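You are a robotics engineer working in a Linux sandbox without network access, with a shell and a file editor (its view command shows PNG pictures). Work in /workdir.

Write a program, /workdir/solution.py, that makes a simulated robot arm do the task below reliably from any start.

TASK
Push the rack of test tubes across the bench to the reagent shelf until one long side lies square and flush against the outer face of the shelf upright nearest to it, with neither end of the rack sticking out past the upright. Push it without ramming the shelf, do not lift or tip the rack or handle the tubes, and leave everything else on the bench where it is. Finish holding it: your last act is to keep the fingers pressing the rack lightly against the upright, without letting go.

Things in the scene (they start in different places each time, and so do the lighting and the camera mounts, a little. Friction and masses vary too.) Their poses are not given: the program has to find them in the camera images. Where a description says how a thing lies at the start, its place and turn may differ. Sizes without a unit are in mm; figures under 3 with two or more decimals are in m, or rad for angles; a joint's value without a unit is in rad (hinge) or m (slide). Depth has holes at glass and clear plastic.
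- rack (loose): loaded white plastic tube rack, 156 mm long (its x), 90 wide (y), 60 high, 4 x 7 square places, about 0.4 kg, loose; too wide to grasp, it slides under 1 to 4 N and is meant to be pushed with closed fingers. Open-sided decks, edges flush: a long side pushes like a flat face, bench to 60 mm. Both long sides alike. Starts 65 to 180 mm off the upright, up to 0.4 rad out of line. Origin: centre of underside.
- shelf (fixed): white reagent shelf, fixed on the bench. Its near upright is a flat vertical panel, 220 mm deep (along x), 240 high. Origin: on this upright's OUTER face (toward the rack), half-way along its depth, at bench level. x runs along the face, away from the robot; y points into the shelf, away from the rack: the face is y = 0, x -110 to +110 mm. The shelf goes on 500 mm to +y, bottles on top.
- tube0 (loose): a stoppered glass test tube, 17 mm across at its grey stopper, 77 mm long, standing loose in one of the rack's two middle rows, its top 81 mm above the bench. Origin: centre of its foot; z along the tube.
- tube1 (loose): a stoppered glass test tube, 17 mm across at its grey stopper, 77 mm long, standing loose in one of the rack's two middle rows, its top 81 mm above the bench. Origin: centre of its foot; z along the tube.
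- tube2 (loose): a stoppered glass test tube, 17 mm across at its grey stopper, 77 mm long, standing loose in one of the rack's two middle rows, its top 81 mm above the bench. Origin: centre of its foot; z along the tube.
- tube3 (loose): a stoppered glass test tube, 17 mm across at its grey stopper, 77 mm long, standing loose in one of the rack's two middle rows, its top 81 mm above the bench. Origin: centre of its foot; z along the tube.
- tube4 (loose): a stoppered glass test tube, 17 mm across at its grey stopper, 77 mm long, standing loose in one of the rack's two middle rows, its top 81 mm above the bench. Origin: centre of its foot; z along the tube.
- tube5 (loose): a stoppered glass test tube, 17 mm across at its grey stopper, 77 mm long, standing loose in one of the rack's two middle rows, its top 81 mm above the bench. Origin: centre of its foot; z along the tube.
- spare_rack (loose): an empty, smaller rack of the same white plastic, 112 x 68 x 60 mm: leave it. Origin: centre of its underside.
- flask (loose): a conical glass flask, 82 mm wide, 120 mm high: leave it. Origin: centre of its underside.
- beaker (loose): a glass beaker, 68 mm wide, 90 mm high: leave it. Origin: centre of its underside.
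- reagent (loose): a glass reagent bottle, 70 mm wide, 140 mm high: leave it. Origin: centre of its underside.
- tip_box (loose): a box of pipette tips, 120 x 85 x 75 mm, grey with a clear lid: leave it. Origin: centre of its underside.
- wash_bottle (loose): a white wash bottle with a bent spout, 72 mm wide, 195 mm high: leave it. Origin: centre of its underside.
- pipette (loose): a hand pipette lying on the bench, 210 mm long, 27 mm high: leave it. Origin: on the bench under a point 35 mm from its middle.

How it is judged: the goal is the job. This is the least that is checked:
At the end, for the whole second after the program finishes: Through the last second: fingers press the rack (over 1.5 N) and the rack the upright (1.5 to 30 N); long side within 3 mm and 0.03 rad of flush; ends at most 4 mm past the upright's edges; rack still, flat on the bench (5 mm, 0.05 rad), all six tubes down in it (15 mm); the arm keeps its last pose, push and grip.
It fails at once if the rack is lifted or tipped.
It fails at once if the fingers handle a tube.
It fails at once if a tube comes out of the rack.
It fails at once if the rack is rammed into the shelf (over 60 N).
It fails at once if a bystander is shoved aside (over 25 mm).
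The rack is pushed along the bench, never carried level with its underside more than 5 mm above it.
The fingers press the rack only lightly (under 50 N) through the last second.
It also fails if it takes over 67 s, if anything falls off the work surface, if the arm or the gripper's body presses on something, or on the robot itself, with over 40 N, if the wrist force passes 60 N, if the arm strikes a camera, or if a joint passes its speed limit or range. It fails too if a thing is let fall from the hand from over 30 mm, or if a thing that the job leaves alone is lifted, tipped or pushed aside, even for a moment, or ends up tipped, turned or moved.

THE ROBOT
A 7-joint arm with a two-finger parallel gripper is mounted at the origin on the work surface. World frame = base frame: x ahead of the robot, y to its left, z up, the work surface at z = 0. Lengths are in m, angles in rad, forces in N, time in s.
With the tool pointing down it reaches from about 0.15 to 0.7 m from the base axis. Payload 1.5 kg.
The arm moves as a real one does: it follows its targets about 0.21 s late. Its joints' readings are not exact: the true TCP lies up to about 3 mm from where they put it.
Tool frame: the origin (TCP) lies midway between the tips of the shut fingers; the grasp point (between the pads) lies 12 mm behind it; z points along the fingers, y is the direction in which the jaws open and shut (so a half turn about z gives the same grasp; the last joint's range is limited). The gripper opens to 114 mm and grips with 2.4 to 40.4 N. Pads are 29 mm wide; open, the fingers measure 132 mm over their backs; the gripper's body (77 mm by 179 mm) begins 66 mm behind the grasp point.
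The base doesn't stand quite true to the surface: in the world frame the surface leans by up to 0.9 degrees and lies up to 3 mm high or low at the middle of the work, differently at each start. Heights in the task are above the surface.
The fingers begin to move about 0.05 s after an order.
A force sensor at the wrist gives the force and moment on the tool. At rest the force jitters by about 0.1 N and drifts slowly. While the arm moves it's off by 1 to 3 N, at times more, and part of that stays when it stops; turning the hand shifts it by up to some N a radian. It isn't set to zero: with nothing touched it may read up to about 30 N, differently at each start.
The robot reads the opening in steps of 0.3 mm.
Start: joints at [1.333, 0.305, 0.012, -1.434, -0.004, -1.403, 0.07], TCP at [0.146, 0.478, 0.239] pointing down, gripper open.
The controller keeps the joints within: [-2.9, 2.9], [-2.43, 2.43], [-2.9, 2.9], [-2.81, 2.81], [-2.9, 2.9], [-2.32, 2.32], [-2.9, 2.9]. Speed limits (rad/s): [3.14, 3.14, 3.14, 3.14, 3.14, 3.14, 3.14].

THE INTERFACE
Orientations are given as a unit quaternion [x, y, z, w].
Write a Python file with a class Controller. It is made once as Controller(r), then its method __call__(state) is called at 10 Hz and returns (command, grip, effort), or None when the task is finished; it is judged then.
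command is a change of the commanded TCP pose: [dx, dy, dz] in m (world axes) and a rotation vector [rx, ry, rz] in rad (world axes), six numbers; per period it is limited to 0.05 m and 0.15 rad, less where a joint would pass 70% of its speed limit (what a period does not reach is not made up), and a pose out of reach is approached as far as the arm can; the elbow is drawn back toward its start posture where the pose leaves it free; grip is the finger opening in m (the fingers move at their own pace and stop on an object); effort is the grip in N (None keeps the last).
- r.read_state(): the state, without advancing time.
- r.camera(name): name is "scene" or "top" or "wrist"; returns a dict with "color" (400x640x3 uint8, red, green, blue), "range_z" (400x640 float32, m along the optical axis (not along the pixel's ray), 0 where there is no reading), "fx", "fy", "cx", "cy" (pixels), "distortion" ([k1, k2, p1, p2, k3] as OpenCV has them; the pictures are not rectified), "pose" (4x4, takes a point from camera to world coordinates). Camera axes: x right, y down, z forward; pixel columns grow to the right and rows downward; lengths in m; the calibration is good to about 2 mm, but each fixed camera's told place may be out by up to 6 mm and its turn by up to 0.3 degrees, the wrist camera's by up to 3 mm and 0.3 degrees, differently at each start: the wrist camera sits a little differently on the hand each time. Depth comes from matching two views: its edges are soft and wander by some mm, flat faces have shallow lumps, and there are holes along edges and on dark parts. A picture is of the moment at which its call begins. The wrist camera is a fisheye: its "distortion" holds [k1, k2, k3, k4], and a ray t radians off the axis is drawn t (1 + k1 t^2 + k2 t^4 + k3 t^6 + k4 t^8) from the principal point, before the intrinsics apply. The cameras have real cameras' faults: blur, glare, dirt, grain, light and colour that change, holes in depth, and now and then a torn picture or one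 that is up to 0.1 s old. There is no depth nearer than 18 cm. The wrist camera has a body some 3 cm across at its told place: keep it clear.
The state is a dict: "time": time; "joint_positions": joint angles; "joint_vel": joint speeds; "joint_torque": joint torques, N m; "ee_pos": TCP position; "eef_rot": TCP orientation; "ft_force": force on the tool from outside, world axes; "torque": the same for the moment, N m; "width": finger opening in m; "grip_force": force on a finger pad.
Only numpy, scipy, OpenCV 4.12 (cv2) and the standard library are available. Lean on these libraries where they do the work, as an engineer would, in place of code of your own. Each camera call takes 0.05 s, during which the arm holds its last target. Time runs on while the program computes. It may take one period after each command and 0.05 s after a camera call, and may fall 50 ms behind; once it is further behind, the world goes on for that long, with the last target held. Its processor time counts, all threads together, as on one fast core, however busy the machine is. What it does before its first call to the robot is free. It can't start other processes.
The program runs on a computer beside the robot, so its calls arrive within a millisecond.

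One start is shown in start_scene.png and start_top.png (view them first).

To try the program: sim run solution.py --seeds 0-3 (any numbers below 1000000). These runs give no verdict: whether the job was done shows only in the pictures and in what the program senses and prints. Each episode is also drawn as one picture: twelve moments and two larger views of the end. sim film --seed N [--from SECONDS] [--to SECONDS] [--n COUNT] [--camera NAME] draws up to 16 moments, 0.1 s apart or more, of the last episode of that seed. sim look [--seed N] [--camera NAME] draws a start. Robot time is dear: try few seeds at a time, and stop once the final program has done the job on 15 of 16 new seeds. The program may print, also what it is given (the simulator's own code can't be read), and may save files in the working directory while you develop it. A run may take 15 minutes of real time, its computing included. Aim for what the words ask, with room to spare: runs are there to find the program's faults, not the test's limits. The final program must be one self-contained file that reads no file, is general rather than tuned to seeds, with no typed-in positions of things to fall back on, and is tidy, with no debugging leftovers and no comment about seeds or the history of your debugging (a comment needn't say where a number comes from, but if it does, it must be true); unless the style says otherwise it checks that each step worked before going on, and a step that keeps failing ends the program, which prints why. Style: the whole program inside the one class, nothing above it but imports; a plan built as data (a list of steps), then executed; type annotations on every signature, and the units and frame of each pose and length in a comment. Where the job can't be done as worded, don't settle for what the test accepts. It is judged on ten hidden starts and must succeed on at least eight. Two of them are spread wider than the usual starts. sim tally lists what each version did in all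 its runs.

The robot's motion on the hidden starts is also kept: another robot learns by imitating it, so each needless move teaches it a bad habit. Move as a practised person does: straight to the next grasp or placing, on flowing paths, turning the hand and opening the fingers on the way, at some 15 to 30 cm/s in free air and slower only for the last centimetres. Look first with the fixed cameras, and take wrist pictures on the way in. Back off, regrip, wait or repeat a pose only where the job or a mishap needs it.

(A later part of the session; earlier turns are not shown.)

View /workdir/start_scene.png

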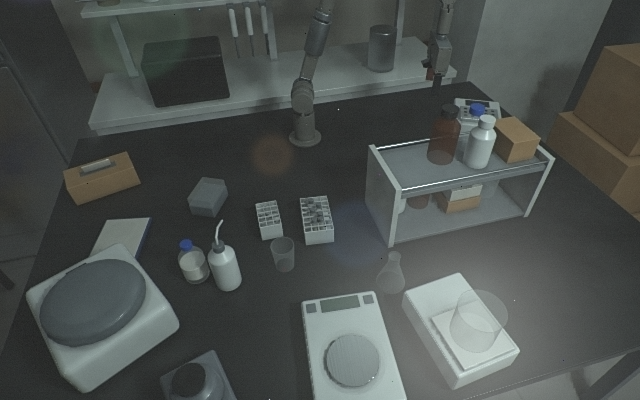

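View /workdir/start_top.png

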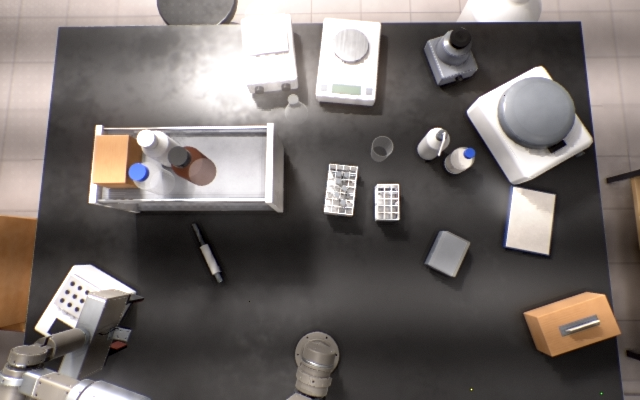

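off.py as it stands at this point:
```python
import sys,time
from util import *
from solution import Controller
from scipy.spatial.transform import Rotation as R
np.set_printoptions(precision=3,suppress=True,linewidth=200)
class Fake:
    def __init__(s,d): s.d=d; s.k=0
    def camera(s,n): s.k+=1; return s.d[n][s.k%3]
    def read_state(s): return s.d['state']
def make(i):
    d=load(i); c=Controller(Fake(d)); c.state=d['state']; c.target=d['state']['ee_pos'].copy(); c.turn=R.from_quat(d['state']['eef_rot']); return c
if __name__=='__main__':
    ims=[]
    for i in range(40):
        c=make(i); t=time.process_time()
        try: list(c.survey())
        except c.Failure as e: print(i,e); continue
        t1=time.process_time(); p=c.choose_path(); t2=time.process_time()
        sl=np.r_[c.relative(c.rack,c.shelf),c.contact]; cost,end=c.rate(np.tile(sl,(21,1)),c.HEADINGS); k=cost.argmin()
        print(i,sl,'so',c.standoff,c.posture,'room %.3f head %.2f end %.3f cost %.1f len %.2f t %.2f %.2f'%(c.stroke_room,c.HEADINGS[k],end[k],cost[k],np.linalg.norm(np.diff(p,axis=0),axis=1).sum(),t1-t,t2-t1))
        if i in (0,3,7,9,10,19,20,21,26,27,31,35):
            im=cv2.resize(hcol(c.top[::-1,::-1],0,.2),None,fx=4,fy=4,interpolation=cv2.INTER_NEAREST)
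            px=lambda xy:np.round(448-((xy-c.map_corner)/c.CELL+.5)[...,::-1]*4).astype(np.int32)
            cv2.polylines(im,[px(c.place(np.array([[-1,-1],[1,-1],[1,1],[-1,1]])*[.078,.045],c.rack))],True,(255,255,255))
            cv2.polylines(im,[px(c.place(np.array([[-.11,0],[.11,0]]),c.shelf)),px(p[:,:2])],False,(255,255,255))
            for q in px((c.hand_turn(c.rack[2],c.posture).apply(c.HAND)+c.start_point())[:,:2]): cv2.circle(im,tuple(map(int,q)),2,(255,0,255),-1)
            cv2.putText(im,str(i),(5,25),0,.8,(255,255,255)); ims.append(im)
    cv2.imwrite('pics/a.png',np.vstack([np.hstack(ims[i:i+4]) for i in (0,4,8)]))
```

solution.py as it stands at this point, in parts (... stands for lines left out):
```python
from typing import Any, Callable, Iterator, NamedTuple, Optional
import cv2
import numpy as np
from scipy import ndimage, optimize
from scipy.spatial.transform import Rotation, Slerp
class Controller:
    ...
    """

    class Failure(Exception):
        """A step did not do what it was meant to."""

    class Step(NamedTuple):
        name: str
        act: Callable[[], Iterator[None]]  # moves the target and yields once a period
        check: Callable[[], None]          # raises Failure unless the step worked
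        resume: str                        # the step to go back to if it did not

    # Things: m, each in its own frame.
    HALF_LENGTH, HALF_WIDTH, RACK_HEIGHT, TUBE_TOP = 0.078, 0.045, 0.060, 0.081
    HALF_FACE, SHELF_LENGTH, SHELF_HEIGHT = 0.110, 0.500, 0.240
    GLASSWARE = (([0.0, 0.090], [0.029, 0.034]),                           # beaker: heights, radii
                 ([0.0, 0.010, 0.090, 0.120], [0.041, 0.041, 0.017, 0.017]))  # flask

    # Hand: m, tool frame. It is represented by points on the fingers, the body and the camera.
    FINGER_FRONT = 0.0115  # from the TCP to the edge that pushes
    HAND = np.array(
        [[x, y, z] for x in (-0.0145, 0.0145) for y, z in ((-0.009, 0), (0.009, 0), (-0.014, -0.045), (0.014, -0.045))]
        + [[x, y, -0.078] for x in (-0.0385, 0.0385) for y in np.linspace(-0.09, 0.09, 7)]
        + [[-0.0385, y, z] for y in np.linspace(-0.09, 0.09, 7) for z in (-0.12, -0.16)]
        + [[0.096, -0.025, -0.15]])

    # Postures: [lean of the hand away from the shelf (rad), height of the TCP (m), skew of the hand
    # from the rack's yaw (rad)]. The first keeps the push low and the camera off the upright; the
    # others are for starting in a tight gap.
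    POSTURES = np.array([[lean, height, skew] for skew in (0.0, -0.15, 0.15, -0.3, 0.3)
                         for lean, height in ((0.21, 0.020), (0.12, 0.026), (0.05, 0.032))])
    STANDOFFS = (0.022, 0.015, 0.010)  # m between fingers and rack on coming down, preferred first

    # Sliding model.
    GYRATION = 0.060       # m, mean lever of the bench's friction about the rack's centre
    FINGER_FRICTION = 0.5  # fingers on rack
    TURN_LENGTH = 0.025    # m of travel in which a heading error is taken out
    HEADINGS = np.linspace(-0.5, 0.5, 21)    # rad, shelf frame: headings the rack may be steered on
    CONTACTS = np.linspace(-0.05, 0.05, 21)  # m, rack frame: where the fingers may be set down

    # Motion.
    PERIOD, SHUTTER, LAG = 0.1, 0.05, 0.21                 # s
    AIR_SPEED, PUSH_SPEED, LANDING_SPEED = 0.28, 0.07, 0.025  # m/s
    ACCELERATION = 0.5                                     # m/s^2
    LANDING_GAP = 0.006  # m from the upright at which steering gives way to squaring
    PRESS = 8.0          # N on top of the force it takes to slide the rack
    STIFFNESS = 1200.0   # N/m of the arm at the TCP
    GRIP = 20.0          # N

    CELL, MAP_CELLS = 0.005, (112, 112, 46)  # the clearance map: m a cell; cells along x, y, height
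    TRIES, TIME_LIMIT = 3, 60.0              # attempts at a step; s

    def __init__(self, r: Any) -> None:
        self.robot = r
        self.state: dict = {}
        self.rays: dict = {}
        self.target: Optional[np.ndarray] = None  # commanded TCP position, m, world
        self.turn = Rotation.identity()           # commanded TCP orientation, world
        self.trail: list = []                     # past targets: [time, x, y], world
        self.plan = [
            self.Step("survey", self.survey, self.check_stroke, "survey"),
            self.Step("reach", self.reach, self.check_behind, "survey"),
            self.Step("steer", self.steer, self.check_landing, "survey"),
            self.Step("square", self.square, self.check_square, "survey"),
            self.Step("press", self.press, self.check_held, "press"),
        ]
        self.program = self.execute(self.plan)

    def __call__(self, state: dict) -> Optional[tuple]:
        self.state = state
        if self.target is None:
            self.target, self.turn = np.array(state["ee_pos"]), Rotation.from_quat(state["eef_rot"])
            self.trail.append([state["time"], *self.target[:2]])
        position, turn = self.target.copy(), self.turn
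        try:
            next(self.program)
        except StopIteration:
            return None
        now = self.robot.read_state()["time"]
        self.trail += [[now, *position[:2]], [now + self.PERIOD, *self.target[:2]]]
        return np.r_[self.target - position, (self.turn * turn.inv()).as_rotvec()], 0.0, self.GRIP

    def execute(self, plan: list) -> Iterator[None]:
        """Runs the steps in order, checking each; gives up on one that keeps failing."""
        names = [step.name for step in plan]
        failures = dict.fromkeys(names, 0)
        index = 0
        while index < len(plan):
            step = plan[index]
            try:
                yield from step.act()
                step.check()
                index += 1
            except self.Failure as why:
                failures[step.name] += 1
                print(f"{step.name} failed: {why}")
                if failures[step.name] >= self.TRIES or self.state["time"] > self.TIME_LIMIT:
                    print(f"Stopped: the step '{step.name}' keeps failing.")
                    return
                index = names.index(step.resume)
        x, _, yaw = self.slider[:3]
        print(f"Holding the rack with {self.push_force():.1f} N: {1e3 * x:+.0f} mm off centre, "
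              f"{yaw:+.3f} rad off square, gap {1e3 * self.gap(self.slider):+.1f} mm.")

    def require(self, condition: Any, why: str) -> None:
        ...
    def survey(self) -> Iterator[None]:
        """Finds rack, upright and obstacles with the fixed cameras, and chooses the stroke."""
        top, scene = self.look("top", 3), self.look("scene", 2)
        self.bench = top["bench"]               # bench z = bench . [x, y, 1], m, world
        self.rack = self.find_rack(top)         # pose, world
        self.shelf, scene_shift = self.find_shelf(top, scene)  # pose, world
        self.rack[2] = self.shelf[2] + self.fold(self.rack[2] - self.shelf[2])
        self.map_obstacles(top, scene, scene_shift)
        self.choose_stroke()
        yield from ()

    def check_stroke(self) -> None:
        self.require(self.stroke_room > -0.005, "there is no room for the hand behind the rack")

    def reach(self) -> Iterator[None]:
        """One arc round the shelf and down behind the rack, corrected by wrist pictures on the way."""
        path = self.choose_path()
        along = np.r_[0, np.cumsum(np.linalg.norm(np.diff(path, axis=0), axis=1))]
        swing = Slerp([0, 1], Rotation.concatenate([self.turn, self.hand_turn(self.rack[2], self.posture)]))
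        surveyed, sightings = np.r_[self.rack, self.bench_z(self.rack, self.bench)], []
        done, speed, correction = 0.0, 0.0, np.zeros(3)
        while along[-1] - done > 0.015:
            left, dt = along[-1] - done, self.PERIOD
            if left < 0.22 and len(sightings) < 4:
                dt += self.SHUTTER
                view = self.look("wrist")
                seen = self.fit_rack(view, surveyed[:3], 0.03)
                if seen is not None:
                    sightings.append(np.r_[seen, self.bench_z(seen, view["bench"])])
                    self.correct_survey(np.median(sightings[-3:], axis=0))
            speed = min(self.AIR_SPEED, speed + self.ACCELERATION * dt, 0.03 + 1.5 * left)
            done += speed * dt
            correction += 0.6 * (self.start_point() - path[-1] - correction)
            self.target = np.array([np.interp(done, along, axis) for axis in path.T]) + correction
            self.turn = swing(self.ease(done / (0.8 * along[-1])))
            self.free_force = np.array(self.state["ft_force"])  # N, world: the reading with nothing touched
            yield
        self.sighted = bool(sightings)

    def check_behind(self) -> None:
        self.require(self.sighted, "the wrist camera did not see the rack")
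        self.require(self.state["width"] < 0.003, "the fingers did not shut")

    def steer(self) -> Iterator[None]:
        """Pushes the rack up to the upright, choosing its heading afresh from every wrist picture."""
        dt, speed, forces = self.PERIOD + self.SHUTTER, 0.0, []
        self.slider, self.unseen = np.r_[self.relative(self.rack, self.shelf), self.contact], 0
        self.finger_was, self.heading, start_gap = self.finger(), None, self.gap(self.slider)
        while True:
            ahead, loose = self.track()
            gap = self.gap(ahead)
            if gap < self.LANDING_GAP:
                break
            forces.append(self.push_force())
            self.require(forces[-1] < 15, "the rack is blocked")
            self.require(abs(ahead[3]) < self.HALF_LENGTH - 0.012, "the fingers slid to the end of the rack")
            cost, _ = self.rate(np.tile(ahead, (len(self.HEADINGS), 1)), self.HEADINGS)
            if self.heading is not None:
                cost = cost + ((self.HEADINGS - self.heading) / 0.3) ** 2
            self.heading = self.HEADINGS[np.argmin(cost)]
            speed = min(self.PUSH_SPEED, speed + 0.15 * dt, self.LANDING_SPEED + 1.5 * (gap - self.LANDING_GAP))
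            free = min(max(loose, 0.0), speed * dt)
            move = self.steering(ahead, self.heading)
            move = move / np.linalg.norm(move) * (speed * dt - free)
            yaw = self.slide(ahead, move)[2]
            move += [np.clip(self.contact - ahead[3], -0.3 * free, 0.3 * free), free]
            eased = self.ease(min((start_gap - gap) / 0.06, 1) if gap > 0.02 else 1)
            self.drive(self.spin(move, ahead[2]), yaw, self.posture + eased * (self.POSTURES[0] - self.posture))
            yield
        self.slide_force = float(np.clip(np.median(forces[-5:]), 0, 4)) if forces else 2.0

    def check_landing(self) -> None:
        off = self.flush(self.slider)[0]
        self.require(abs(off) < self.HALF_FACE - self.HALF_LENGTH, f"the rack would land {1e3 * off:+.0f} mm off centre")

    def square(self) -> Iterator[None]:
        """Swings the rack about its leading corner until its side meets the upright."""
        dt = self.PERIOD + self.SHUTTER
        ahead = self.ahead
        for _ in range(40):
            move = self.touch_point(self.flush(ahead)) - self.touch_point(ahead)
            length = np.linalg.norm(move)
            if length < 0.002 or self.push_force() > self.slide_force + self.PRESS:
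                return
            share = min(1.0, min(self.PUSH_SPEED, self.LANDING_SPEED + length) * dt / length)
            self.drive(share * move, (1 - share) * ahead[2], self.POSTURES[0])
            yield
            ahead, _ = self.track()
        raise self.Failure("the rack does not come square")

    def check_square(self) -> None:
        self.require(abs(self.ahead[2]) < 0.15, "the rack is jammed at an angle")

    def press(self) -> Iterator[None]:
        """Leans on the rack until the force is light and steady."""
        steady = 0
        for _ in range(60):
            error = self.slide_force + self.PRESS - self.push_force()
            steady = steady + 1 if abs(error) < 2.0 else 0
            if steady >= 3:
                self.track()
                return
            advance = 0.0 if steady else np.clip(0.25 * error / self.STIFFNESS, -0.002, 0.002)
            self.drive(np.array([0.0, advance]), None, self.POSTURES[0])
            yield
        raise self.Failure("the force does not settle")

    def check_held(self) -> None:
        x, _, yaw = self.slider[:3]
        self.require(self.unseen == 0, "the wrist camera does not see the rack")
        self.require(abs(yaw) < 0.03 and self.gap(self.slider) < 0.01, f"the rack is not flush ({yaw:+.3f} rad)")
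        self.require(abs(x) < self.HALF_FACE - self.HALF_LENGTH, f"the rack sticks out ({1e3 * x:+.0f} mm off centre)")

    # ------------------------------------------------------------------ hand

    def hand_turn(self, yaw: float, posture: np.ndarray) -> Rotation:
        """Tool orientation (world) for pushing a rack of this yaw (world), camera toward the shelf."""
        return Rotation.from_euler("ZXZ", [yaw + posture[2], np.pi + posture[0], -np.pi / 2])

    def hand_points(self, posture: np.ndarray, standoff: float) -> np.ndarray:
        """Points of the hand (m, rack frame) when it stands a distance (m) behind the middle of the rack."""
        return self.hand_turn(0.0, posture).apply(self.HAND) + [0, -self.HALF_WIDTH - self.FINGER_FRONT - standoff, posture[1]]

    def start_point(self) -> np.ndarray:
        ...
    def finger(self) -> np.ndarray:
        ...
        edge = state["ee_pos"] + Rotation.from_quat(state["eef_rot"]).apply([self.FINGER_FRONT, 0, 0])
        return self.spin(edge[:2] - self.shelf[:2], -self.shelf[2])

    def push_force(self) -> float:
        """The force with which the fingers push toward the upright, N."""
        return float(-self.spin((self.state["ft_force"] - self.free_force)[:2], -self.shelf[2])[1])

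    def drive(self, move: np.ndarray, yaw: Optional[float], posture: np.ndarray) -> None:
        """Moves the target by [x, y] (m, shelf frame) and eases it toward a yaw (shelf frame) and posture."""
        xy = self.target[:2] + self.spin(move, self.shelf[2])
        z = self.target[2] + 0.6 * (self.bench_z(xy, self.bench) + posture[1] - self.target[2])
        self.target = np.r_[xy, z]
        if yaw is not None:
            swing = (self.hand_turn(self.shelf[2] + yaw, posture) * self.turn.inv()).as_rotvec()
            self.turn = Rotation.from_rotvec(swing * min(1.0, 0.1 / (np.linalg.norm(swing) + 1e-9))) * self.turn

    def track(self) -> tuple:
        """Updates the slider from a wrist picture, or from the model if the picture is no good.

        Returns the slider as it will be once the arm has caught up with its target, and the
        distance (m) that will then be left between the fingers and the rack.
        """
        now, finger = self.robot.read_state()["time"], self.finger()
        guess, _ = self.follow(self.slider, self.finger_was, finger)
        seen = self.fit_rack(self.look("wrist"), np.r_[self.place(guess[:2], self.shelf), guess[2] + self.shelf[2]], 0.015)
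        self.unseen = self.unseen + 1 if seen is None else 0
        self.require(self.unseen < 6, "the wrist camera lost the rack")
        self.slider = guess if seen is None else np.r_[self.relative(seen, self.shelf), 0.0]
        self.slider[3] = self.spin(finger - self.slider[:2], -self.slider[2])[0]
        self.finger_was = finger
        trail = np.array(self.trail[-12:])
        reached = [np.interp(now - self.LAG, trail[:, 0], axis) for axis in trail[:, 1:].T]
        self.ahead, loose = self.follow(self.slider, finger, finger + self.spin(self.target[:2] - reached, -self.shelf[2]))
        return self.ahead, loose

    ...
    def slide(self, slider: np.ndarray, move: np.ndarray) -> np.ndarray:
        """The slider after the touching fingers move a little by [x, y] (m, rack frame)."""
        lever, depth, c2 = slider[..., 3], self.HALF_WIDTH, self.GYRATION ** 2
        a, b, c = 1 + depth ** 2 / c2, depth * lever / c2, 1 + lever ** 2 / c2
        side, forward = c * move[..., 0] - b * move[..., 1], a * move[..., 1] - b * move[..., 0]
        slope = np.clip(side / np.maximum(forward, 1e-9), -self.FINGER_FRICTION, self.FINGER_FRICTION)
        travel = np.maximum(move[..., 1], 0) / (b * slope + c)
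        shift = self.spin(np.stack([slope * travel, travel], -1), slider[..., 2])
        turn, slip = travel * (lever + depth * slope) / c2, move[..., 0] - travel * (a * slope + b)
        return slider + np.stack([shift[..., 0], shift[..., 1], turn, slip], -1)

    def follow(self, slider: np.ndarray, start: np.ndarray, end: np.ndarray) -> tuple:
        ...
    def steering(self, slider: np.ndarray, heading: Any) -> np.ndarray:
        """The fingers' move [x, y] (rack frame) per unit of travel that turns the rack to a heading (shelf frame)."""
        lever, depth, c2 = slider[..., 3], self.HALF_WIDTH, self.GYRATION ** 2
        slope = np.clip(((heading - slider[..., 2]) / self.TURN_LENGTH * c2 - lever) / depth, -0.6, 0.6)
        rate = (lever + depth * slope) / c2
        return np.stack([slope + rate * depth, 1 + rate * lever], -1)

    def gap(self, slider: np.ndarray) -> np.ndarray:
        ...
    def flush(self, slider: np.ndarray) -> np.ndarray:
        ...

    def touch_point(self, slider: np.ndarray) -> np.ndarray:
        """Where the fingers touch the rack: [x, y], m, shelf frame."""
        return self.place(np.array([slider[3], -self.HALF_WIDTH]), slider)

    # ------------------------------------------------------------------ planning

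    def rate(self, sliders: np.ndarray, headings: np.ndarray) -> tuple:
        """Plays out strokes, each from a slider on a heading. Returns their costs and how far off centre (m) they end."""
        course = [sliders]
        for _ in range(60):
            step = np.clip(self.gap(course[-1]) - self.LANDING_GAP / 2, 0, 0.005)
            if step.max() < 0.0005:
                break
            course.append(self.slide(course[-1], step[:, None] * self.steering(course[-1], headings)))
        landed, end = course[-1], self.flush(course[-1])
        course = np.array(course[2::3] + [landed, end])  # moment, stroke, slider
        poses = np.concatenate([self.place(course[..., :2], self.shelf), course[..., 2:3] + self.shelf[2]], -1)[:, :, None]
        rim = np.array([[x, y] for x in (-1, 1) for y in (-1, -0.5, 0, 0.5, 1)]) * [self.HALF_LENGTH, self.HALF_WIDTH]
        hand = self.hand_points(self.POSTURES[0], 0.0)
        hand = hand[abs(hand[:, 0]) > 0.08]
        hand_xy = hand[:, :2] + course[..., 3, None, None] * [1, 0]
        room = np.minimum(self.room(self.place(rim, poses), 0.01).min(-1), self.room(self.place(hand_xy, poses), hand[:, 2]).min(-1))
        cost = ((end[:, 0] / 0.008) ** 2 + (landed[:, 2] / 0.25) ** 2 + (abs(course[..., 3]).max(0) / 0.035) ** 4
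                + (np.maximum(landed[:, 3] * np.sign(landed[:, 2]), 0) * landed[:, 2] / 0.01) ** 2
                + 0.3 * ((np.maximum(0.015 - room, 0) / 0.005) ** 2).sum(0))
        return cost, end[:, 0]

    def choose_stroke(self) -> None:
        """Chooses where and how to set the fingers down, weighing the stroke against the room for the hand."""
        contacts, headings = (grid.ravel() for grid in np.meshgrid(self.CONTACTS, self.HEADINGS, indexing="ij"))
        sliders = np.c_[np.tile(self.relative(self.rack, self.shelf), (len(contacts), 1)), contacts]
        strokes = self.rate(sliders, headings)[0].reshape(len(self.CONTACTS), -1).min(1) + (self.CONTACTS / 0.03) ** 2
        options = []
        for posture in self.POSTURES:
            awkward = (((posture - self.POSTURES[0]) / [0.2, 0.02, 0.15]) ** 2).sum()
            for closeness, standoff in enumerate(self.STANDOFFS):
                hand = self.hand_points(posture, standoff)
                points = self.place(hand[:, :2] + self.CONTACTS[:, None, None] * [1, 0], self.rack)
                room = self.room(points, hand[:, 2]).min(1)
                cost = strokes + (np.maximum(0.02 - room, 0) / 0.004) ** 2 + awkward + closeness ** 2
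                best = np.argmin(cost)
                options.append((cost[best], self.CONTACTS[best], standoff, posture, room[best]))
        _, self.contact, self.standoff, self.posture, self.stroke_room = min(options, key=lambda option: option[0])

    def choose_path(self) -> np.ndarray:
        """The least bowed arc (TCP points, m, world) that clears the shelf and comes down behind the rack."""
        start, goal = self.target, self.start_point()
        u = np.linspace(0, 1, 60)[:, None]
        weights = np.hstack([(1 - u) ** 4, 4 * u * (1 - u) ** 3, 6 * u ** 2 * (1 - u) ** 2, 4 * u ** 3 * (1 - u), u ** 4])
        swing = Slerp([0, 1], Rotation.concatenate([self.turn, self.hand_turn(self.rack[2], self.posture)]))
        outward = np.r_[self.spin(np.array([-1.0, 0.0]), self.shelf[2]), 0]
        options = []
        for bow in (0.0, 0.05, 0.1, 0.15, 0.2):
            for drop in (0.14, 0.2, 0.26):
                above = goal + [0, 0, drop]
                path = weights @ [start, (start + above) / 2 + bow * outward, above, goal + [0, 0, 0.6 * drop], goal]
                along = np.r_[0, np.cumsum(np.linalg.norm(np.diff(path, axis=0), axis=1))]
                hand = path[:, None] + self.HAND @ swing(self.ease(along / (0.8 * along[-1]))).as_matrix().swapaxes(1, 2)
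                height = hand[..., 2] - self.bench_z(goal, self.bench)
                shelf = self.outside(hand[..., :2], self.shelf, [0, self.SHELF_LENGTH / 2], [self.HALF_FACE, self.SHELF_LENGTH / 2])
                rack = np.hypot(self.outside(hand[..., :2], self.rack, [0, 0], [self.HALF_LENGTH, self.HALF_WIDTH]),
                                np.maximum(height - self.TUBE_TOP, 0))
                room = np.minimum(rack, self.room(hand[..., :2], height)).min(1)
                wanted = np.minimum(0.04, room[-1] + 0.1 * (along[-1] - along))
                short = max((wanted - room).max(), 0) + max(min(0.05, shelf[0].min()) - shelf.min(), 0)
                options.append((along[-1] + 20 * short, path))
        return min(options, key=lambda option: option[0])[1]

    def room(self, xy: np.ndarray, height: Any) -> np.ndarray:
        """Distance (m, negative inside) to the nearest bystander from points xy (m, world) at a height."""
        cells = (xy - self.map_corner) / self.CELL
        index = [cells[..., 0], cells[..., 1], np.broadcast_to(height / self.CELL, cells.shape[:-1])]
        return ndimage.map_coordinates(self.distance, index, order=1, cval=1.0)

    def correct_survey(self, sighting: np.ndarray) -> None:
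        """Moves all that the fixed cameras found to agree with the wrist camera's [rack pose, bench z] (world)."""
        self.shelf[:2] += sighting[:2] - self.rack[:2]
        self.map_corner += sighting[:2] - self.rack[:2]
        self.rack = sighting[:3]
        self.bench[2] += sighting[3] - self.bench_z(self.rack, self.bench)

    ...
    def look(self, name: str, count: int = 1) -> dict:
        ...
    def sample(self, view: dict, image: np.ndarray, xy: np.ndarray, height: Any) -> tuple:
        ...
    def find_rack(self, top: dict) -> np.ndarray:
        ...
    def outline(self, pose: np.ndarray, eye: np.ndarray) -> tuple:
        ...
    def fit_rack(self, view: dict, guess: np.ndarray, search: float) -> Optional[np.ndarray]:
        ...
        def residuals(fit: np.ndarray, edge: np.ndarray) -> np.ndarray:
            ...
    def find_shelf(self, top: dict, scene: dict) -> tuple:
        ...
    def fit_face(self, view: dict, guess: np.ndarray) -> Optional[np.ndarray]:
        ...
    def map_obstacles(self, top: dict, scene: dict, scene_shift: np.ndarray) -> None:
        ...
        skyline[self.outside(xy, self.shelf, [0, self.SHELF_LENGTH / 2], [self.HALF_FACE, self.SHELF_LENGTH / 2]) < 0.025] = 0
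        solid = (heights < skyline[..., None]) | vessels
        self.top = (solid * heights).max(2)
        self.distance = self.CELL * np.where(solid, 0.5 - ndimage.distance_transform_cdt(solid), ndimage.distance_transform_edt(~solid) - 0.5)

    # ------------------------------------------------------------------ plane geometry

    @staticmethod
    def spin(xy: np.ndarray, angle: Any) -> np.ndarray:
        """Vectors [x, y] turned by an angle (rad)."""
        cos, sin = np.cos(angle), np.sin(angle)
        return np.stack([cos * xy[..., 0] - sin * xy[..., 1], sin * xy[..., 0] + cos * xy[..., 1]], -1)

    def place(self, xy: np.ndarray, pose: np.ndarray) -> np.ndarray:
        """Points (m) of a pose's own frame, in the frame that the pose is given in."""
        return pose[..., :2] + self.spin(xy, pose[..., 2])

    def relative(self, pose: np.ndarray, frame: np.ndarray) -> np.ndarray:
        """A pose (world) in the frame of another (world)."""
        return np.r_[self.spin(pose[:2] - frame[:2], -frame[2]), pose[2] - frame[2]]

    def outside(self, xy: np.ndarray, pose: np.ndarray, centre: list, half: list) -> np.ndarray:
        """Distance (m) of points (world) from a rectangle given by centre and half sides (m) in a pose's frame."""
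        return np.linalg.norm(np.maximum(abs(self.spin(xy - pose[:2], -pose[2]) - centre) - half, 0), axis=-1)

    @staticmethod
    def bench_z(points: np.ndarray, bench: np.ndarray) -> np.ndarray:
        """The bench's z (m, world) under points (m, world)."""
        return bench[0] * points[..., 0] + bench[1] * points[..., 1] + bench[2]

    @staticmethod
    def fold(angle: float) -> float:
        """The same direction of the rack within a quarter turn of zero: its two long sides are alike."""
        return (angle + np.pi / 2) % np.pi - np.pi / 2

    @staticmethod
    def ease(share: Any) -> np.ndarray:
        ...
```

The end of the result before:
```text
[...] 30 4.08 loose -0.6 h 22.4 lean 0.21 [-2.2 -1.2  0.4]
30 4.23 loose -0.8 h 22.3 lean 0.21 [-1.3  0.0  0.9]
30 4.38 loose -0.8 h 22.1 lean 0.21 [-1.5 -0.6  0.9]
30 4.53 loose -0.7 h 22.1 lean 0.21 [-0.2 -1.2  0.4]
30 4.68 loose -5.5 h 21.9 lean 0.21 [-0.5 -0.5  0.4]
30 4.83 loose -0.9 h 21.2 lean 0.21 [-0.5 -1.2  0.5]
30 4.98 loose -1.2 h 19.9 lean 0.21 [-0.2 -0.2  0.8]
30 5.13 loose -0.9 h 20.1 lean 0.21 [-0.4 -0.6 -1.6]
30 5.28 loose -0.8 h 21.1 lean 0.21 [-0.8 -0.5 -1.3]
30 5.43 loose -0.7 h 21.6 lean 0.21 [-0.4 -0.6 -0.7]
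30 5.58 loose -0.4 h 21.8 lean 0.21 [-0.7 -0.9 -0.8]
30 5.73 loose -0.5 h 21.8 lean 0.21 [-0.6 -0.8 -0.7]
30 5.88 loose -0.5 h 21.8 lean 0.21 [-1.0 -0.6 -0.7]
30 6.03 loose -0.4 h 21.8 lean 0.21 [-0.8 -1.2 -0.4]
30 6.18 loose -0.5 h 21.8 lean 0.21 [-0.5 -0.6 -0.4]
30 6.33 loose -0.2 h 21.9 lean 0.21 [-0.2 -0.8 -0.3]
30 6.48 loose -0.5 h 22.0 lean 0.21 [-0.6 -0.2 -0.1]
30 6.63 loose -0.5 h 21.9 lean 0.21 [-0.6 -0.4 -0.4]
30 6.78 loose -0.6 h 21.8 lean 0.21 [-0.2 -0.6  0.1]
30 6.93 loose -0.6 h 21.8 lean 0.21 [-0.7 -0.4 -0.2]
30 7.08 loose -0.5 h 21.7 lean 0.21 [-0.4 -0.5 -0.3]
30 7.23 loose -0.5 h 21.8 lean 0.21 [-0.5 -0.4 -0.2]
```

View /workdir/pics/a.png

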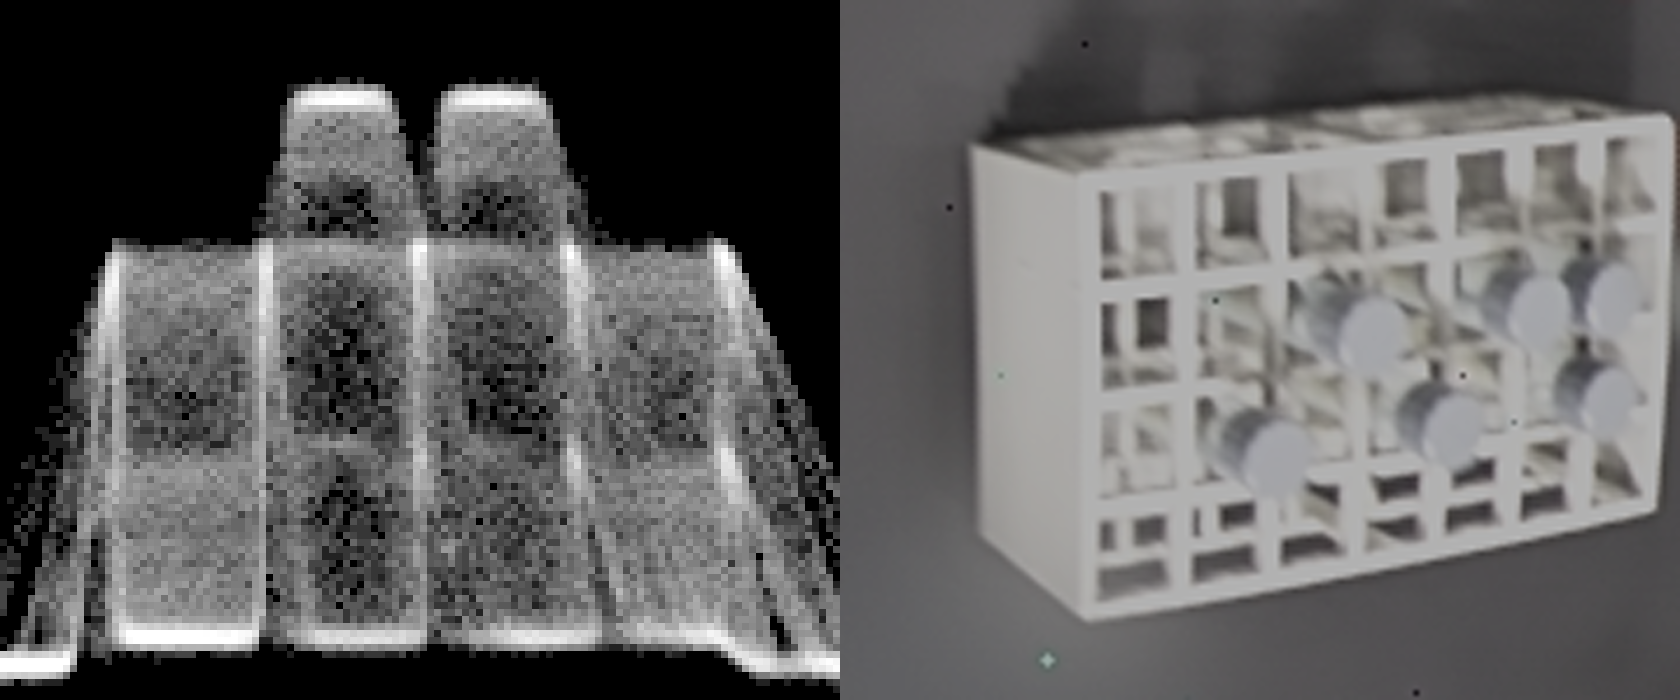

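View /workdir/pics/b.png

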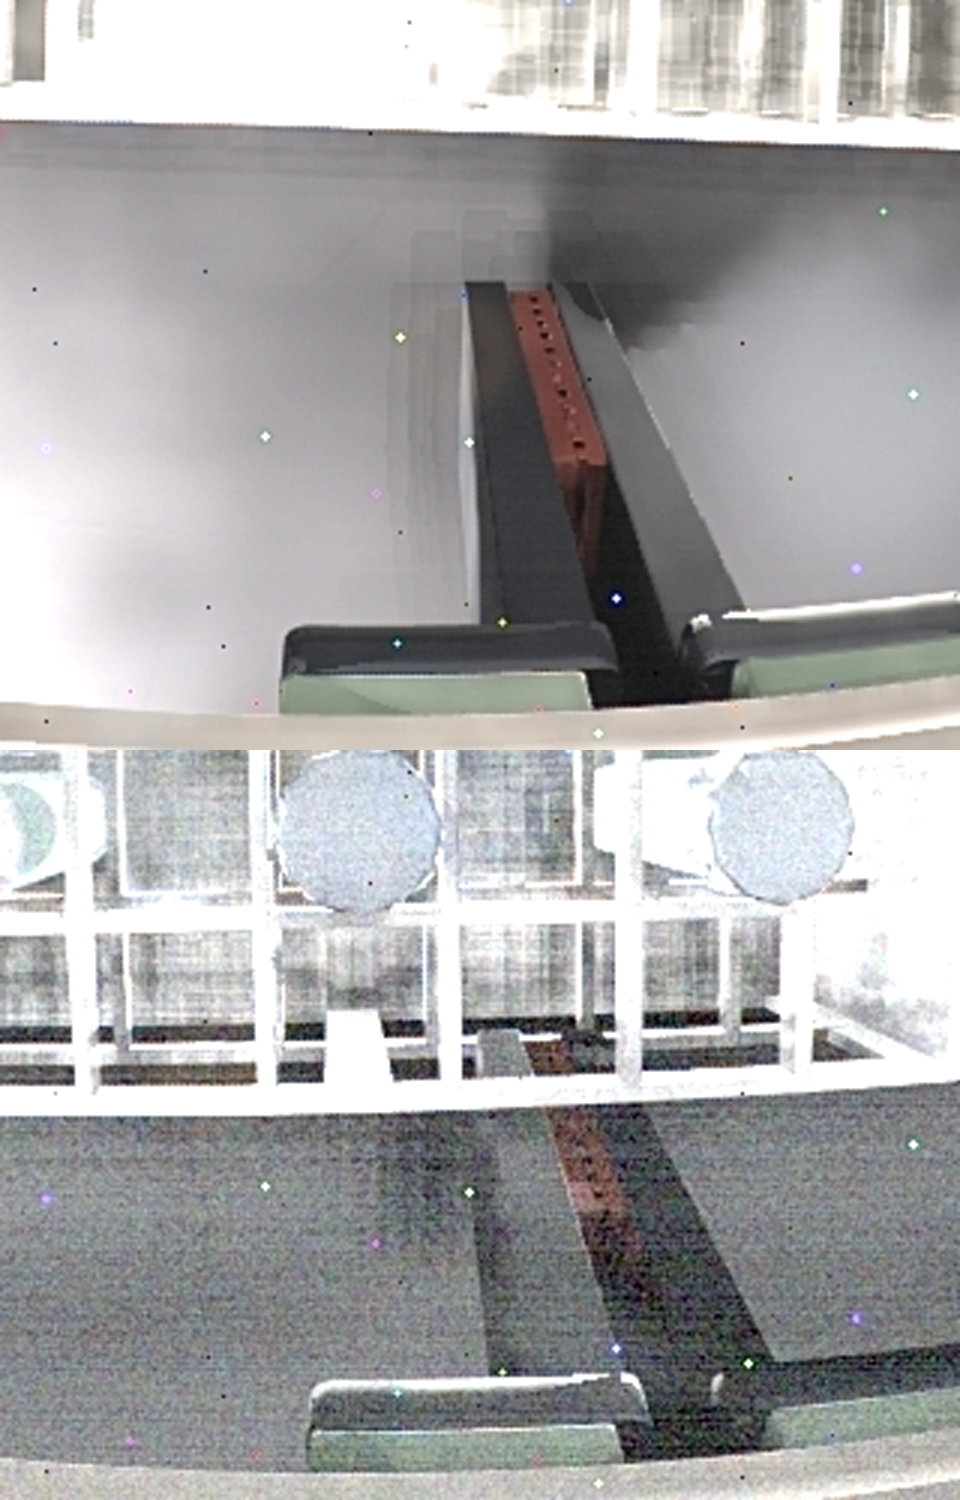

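```bash
cd /workdir; python3 - <<'E'
s=open('solution.py').read()
def rep(a,b):
    global s
    assert s.count(a)==1,(s.count(a),a)
    s=s.replace(a,b)
def between(a,b,new):
    global s
    i=s.index(a); j=s.index(b,i); s=s[:i]+new+s[j:]
between("        act: Callable","    # Things:",'''        act: Callable[[], Iterator[None]]             # moves the target and yields once a period
        check: Callable[[], None]                     # raises Failure unless the step worked
        mend: Optional[Callable[[], Iterator[None]]]  # done after a failure, before trying again

''')
rep("FINGER_FRONT = 0.0115","FINGER_FRONT = 0.012")
between("    # Postures:","    # Sliding model",'''    # Postures: [lean of the hand away from the shelf (rad), height of the TCP (m), skew of the hand
    # from the rack's yaw (rad)]. The first keeps the push low and the camera off the upright; the
    # others are for starting in a tight gap. Both heights keep the tips clear of the middle deck.
    POSTURES = np.array([[lean, height, skew] for skew in (0.0, -0.15, 0.15, -0.3, 0.3)
                         for height in (0.016, 0.040) for lean in (0.14, 0.07, 0.0)])
    STANDOFFS = (0.022, 0.016, 0.012)  # m between fingers and rack on coming down, preferred first

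''')
rep("GYRATION = 0.060 ","GYRATION = 0.057 ")
rep("FINGER_FRICTION = 0.5 ","FINGER_FRICTION = 0.6 ")
rep("/ depth, -0.6, 0.6)","/ depth,\n                        -self.FINGER_FRICTION, self.FINGER_FRICTION)")
rep("CONTACTS = np.linspace(-0.05, 0.05, 21)","CONTACTS = np.linspace(-0.05, 0.05, 21)")
rep("= 0.28, 0.07, 0.025  #","= 0.28, 0.08, 0.025  #")
rep("STIFFNESS = 1200.0   #","STIFFNESS = 900.0    #")
rep("# past targets: [time, x, y], world","# past targets: [time, x, y, z], world")
rep('''[state["time"], *self.target[:2]]''','''[state["time"], *self.target]''')
rep("[[now, *position[:2]], [now + self.PERIOD, *self.target[:2]]]","[[now, *position], [now + self.PERIOD, *self.target]]")
between("        self.plan = [","        self.program =",'''        self.plan = [
            self.Step("survey", self.survey, self.check_room, None),
            self.Step("reach", self.reach, self.check_behind, self.look_again),
            self.Step("steer", self.steer, self.check_landed, self.reseat),
            self.Step("seat", self.seat, self.check_held, self.ease_off),
        ]
''')
between('        names = [step.name','        x, _, yaw = self.slider[:3]\n        print','''        for step in plan:
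            for attempt in range(self.TRIES):
                try:
                    if attempt and step.mend:
                        yield from step.mend()
                    yield from step.act()
                    step.check()
                    break
                except self.Failure as why:
                    print(f"Step '{step.name}', attempt {attempt + 1}: {why}.")
            else:
                print(f"Stopped: the step '{step.name}' keeps failing.")
                return
''')
rep("    TRIES, TIME_LIMIT = 3, 60.0              # attempts at a step; s\n","    TRIES = 3                                # attempts at a step\n")
rep("def check_stroke","def check_room")
between("    def reach(self)","    # ------------------------------------------------------------------ hand",'''    def reach(self) -> Iterator[None]:
        """One arc round the shelf and down behind the rack, corrected by wrist pictures on the way."""
        along = self.lengths(self.path)
        speed, correction = 0.0, self.correction
        while along[-1] - self.progress > 0.015:
            left, dt = along[-1] - self.progress, self.PERIOD
            if left < 0.22 and len(self.sightings) < 4:
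                dt += self.SHUTTER
                self.sight_rack()
            self.require(self.sightings or left > 0.09, "the wrist camera does not see the rack")
            speed = min(self.AIR_SPEED, speed + self.ACCELERATION * dt, 0.04 + 1.7 * left)
            self.progress += speed * dt
            correction += 0.6 * (self.start_point() - self.path[-1] - correction)
            self.target = np.array([np.interp(self.progress, along, axis) for axis in self.path.T]) + correction
            self.turn = self.swing(self.ease(self.progress / (0.8 * along[-1])))
            self.free_force = np.array(self.state["ft_force"])  # N, world: the reading with nothing touched
            yield

    def check_behind(self) -> None:
        self.require(self.state["width"] < 0.003, "the fingers did not shut")
        self.require(np.linalg.norm(self.state["ee_pos"] + self.pending() - self.target) < 0.02, "the hand is not behind the rack")

    def look_again(self) -> Iterator[None]:
        """Lets the arm come to rest for a sharp picture."""
        for _ in range(4):
            yield

    def steer(self) -> Iterator[None]:
        """Pushes the rack up to the upright, choosing its heading afresh from every wrist picture."""
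        dt, speed, travel, forces = self.PERIOD + self.SHUTTER, 0.01, 0.0, []
        self.slider, self.finger_was = np.r_[self.relative(self.rack, self.shelf), self.contact], self.finger()
        self.unseen, self.heading, first = 0, None, self.posture
        for _ in range(60):
            ahead, loose = self.track()
            forces.append(self.push_force())
            gap = self.gap(ahead)
            if gap < self.LANDING_GAP or (gap < 0.02 and forces[-1] > self.PRESS + 2):
                self.slide_force = min(float(np.median(forces[-7:])), 5.0)  # N
                return
            self.require(forces[-1] < 2 * self.PRESS, "the rack is blocked")
            self.require(abs(ahead[3]) < self.HALF_LENGTH - 0.012, "the fingers slid to the end of the rack")
            cost = self.rate(np.tile(ahead, (len(self.HEADINGS), 1)), self.HEADINGS, self.posture, 0)
            if self.heading is not None:
                cost += ((self.HEADINGS - self.heading) / 0.3) ** 2
            self.heading = self.HEADINGS[np.argmin(cost)]
            speed = min(self.PUSH_SPEED, speed + 0.15 * dt, self.LANDING_SPEED + 2 * (gap - self.LANDING_GAP))
            free = np.clip(loose, 0, speed * dt)  # the part of this move before the fingers touch
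            move = self.steering(ahead, self.heading)
            move *= (speed * dt - free) / np.linalg.norm(move)
            yaw = self.slide(ahead, move)[2]
            move += [np.clip(self.contact - ahead[3], -0.3 * free, 0.3 * free), free]
            travel += speed * dt
            self.posture = first + self.ease(travel / 0.07) * (self.POSTURES[0] - first) * [1, 0, 1]
            self.drive(self.spin(move, ahead[2]), yaw)
            yield
        raise self.Failure("the rack does not get to the upright")

    def check_landed(self) -> None:
        off = self.flush(self.ahead)[0]
        self.require(abs(off) < self.HALF_FACE - self.HALF_LENGTH, f"the rack would end {1e3 * off:+.0f} mm off centre")

    def reseat(self) -> Iterator[None]:
        """Draws the fingers back and sets them at the place on the rack that suits what is left of the stroke."""
        yield from self.glide(self.spin(np.array([0.0, -0.015]), self.ahead[2]), self.ahead[2])
        yield from self.look_again()
        self.track()
        self.rack = np.r_[self.place(self.slider[:2], self.shelf), self.slider[2] + self.shelf[2]]
        self.contact = self.CONTACTS[np.argmin(self.rate_contacts(self.slider[:3]))]
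        self.free_force = np.array(self.state["ft_force"])
        yield from self.glide(self.spin(np.array([self.contact - self.slider[3], 0.0]), self.slider[2]), self.slider[2])

    def seat(self) -> Iterator[None]:
        """Swings the rack flush about its leading corner and leans on it until the force is light and steady."""
        wanted = self.slide_force + self.PRESS
        self.posture = np.array([self.POSTURES[0, 0], self.posture[1], 0.0])
        move = self.touch_point(self.flush(self.ahead)) - self.touch_point(self.ahead) + [0, 0.5 * wanted / self.STIFFNESS]
        for _ in self.glide(move, 0.0, 1.5 * self.LANDING_SPEED):
            yield
            if self.push_force() > wanted:
                break
        steady = 0
        for _ in range(50):
            error = wanted - self.push_force()
            steady = steady + 1 if abs(error) < 2.0 else 0
            if steady == 3:
                self.track()
                return
            self.drive(np.array([0.0, 0.0 if steady else np.clip(0.2 * error / self.STIFFNESS, -0.002, 0.002)]), 0.0)
            yield
        raise self.Failure("the force does not settle")

    def check_held(self) -> None:
        x, _, yaw = self.slider[:3]
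        self.require(self.unseen == 0, "the wrist camera does not see the rack")
        self.require(abs(yaw) < 0.03 and self.gap(self.slider) < 0.01, f"the rack is not flush ({yaw:+.3f} rad)")
        self.require(abs(x) < self.HALF_FACE - self.HALF_LENGTH, f"the rack sticks out ({1e3 * x:+.0f} mm off centre)")

    def ease_off(self) -> Iterator[None]:
        """Takes the load off the rack, so that it can be swung flush afresh."""
        yield from self.glide(np.array([0.0, -max(self.push_force(), 0) / self.STIFFNESS]), 0.0)
        yield from self.look_again()
        self.track()

''')
between("    def drive(self","    def track(self",'''    def pending(self) -> np.ndarray:
        """The part of the commanded motion that the lagging arm has yet to make, m, world."""
        trail = np.array(self.trail[-12:])
        then = self.robot.read_state()["time"] - self.LAG
        return self.target - [np.interp(then, trail[:, 0], axis) for axis in trail[:, 1:].T]

    def drive(self, move: np.ndarray, yaw: float) -> None:
        """Moves the target by [x, y] (m) and eases it toward the posture for a rack at this yaw (shelf frame)."""
        xy = self.target[:2] + self.spin(move, self.shelf[2])
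        height = self.robot.read_state()["ee_pos"][2] + self.pending()[2] - self.bench_z(xy, self.bench)
        self.target = np.r_[xy, self.target[2] + 0.5 * (self.posture[1] - height)]
        swing = (self.hand_turn(self.shelf[2] + yaw, self.posture) * self.turn.inv()).as_rotvec()
        self.turn = Rotation.from_rotvec(swing * min(1.0, 0.1 / (np.linalg.norm(swing) + 1e-9))) * self.turn

    def glide(self, move: np.ndarray, yaw: float, speed: float = 0.06) -> Iterator[None]:
        """A straight move by [x, y] (m) at a speed (m/s), from the rack's yaw to another (shelf frame)."""
        count = int(np.linalg.norm(move) / (speed * self.PERIOD)) + 1
        for between in np.linspace(self.ahead[2], yaw, count + 1)[1:]:
            self.drive(move / count, between)
            yield

''')
rep('''now, finger = self.robot.read_state()["time"], self.finger()''','finger = self.finger()')
between('''        trail = np.array(self.trail[-12:])
        reached''',"        return self.ahead, loose","        self.ahead, loose = self.follow(self.slider, finger, finger + self.spin(self.pending()[:2], -self.shelf[2]))\n")
between("    def rate(self","        options = []\n        for posture",'''    def rate(self, sliders: np.ndarray, headings: np.ndarray, posture: np.ndarray, skip: int) -> np.ndarray:
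        """Plays out strokes, each from a slider on a heading (shelf frame), and returns their costs.

        The hand's clearance is counted in the given posture, except at the first `skip` moments.
        """
        course = [sliders]
        for _ in range(60):
            step = np.clip(self.gap(course[-1]) - self.LANDING_GAP / 2, 0, 0.005)
            if step.max() < 0.0005:
                break
            course.append(self.slide(course[-1], step[:, None] * self.steering(course[-1], headings)))
        landed, end = course[-1], self.flush(course[-1])
        course = np.array(course[2::3] + [landed, end])  # by moment (15 mm apart) and stroke
        poses = np.concatenate([self.place(course[..., :2], self.shelf), course[..., 2:3] + self.shelf[2]], -1)[:, :, None]
        ends = np.array([[x, y] for x in (-1, 1) for y in (-1, -0.5, 0, 0.5, 1)]) * [self.HALF_LENGTH, self.HALF_WIDTH]
        room = self.room(self.place(ends, poses), 0.01).min(-1)
        body = self.hand_points(posture, 0.0)[self.HAND[:, 2] == -self.BODY_BACK]
        body_xy = self.place(body[:, :2] + course[..., 3, None, None] * [1, 0], poses)
        room[skip:] = np.minimum(room, self.room(body_xy, body[:, 2]).min(-1))[skip:]
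        return ((end[:, 0] / 0.008) ** 2                                # off centre
                + (landed[:, 2] / 0.15) ** 2                            # left for the upright to square
                + (np.maximum(landed[:, 3] * landed[:, 2], 0) / 0.01) ** 2  # fingers near the leading corner can jam
                + 0.3 * ((np.maximum(0.015 - room, 0) / 0.005) ** 2).sum(0))  # close to a bystander

    def rate_contacts(self, pose: np.ndarray) -> np.ndarray:
        """The cost of the best stroke from each of CONTACTS, for a rack at this pose (shelf frame)."""
        contacts, headings = (grid.ravel() for grid in np.meshgrid(self.CONTACTS, self.HEADINGS, indexing="ij"))
        costs = self.rate(np.c_[np.tile(pose, (len(contacts), 1)), contacts], headings, self.POSTURES[0], 3)
        return costs.reshape(len(self.CONTACTS), -1).min(1) + (self.CONTACTS / 0.022) ** 2 + (self.CONTACTS / 0.03) ** 4

    def choose_stroke(self) -> None:
        """Chooses where and how to set the fingers down, weighing the stroke against the room for the hand."""
        strokes = self.rate_contacts(self.relative(self.rack, self.shelf))
''')
rep("/ [0.2, 0.02, 0.15]","/ [0.14, 0.02, 0.15]")
rep("    HAND = np.array(","    BODY_BACK = 0.078     # from the TCP back to the gripper's body\n    HAND = np.array(")
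rep('''        self.choose_stroke()
        yield from ()''','''        self.choose_stroke()
        self.swing = Slerp([0, 1], Rotation.concatenate([self.turn, self.hand_turn(self.rack[2], self.posture)]))
        self.path = self.choose_path()
        self.progress, self.correction, self.sightings = 0.0, np.zeros(3), []  # m along the path; m off it, world
        yield from ()''')
rep("        swing = Slerp([0, 1], Rotation.concatenate([self.turn, self.hand_turn(self.rack[2], self.posture)]))\n        outward","        outward")
rep("self.HAND @ swing(","self.HAND @ self.swing(")
rep("along = np.r_[0, np.cumsum(np.linalg.norm(np.diff(path, axis=0), axis=1))]","along = self.lengths(path)")
rep("speed, correction = 0.0, self.correction","speed = 0.0")
rep("correction += 0.6 * (self.start_point() - self.path[-1] - correction)","self.correction += 0.6 * (self.start_point() - self.path[-1] - self.correction)")
rep("self.path.T]) + correction","self.path.T]) + self.correction")
between("    def correct_survey","        self.shelf[:2] +=",'''    def sight_rack(self) -> None:
        """Looks for the rack with the wrist camera, and moves all that the fixed cameras found to agree."""
        view = self.look("wrist")
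        seen = self.fit_rack(view, self.rack, 0.03)
        if seen is None:
            return
        self.sightings.append(np.r_[seen, self.bench_z(seen, view["bench"])])  # pose and bench z, world
        sighting = np.median(self.sightings[-3:], axis=0)
''')
rep('''    @staticmethod
    def fold''','''    @staticmethod
    def lengths(path: np.ndarray) -> np.ndarray:
        """Distance (m) along a path to each of its points."""
        return np.r_[0, np.cumsum(np.linalg.norm(np.diff(path, axis=0), axis=1))]

    @staticmethod
    def fold''')
open('solution.py','w').write(s)
o=open('off.py').read()
o=o.replace("cost,end=c.rate(np.tile(sl,(21,1)),c.HEADINGS)","cost=end=c.rate(np.tile(sl,(21,1)),c.HEADINGS,c.posture,0)")
open('off.py','w').write(o)
E
OMP_NUM_THREADS=1 python3 off.py | grep -vE "so 0.022 \[0.14  0.016 0.   \] room 0.(0[3-9]|1).* cost 0"
cat > wide.py <<'E'
import numpy as np,copy
from solution import Controller
np.set_printoptions(precision=3,suppress=True,linewidth=200)
c=Controller(None); c.shelf=np.zeros(3); c.room=lambda xy,h:np.ones(xy.shape[:-1])
rng=np.random.default_rng(0); out=[]
for k in range(150):
    th=rng.uniform(-.55,.55); gap=rng.uniform(.045,.12); X=rng.choice([-1,1])*rng.uniform(.04,.095)
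    p=np.array([X,-gap-.078*abs(np.sin(th))-.045*np.cos(th),th])
    t=Controller(None); t.GYRATION=rng.uniform(.05,.065); t.FINGER_FRICTION=rng.uniform(.35,1)
    s=np.r_[p,c.CONTACTS[c.rate_contacts(p).argmin()]]; s0=s.copy()
    while c.gap(s)>.006 and abs(s[3])<.066:
        h=c.HEADINGS[c.rate(np.tile(s,(21,1)),c.HEADINGS,c.POSTURES[0],0).argmin()]
        m=c.steering(s,h); s=t.slide(s,m/np.linalg.norm(m)*.008)
    out.append([*s0,gap,t.FINGER_FRICTION,s[2],s[3],c.flush(s)[0]])
out=np.array(out); print(np.percentile(abs(out[:,-1]),[50,80,90,95,100]),np.percentile(abs(out[:,-3]),[50,80,90,95,100])); print(out[np.argsort(-abs(out[:,-1]))[:14]])
E
python3 wide.py
```

```text
3 [ 0.04  -0.221 -0.319  0.015] so 0.016 [0.    0.016 0.15 ] room 0.017 head 0.10 end 0.508 cost 0.5 len 0.85 t 0.33 0.01
6 [ 0.061 -0.17  -0.147  0.025] so 0.022 [0.07  0.016 0.   ] room 0.021 head 0.05 end 0.508 cost 0.5 len 0.78 t 0.29 0.01
9 [ 0.028 -0.146  0.324  0.   ] so 0.022 [0.14  0.016 0.   ] room 0.026 head -0.05 end 0.177 cost 0.2 len 0.83 t 0.24 0.01
20 [-0.005 -0.218  0.4   -0.01 ] so 0.012 [0.   0.04 0.15] room 0.012 head -0.05 end 0.116 cost 0.1 len 0.87 t 0.31 0.01
26 [ 0.036 -0.177 -0.261  0.02 ] so 0.022 [0.14  0.016 0.   ] room 0.028 head 0.05 end 0.119 cost 0.1 len 0.81 t 0.29 0.01
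27 [ 0.057 -0.156 -0.225  0.03 ] so 0.022 [0.14  0.016 0.   ] room 0.026 head 0.05 end 1.017 cost 1.0 len 0.78 t 0.30 0.01
31 [ 0.026 -0.225 -0.263  0.015] so 0.022 [0.14 0.04 0.  ] room 0.019 head -0.05 end 0.112 cost 0.1 len 0.85 t 0.26 0.01
[0.013 0.029 0.038 0.044 0.074] [0.068 0.202 0.249 0.262 0.393]
[[ 0.094 -0.115 -0.33   0.05   0.048  0.43   0.071  0.038  0.074]
 [-0.09  -0.121  0.346 -0.05   0.052  0.478 -0.115 -0.042 -0.065]
 [ 0.085 -0.118 -0.339  0.05   0.05   0.541  0.228  0.046  0.052]
 [-0.088 -0.112 -0.124 -0.035  0.057  0.381 -0.249 -0.016 -0.046]
 [-0.08  -0.107  0.097 -0.045  0.055  0.474 -0.198 -0.032 -0.045]
 [-0.088 -0.13   0.316 -0.045  0.063  0.568 -0.233 -0.039 -0.045]
 [ 0.095 -0.126  0.082  0.035  0.075  0.449  0.207  0.019  0.044]
 [-0.089 -0.172  0.477 -0.04   0.096  0.376 -0.227 -0.01  -0.044]
 [ 0.088 -0.126 -0.21   0.045  0.065  0.574  0.209  0.043  0.043]
 [-0.066 -0.116  0.168 -0.04   0.059  0.36  -0.077 -0.019 -0.042]
 [-0.084 -0.15   0.355 -0.04   0.081  0.523 -0.208 -0.036 -0.041]
 [-0.077 -0.103 -0.004 -0.035  0.057  0.812 -0.124 -0.035 -0.04 ]
 [-0.09  -0.162  0.283 -0.035  0.097  0.466 -0.208 -0.019 -0.04 ]
 [ 0.088 -0.126 -0.142  0.045  0.07   0.924  0.213  0.045  0.039]]
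```

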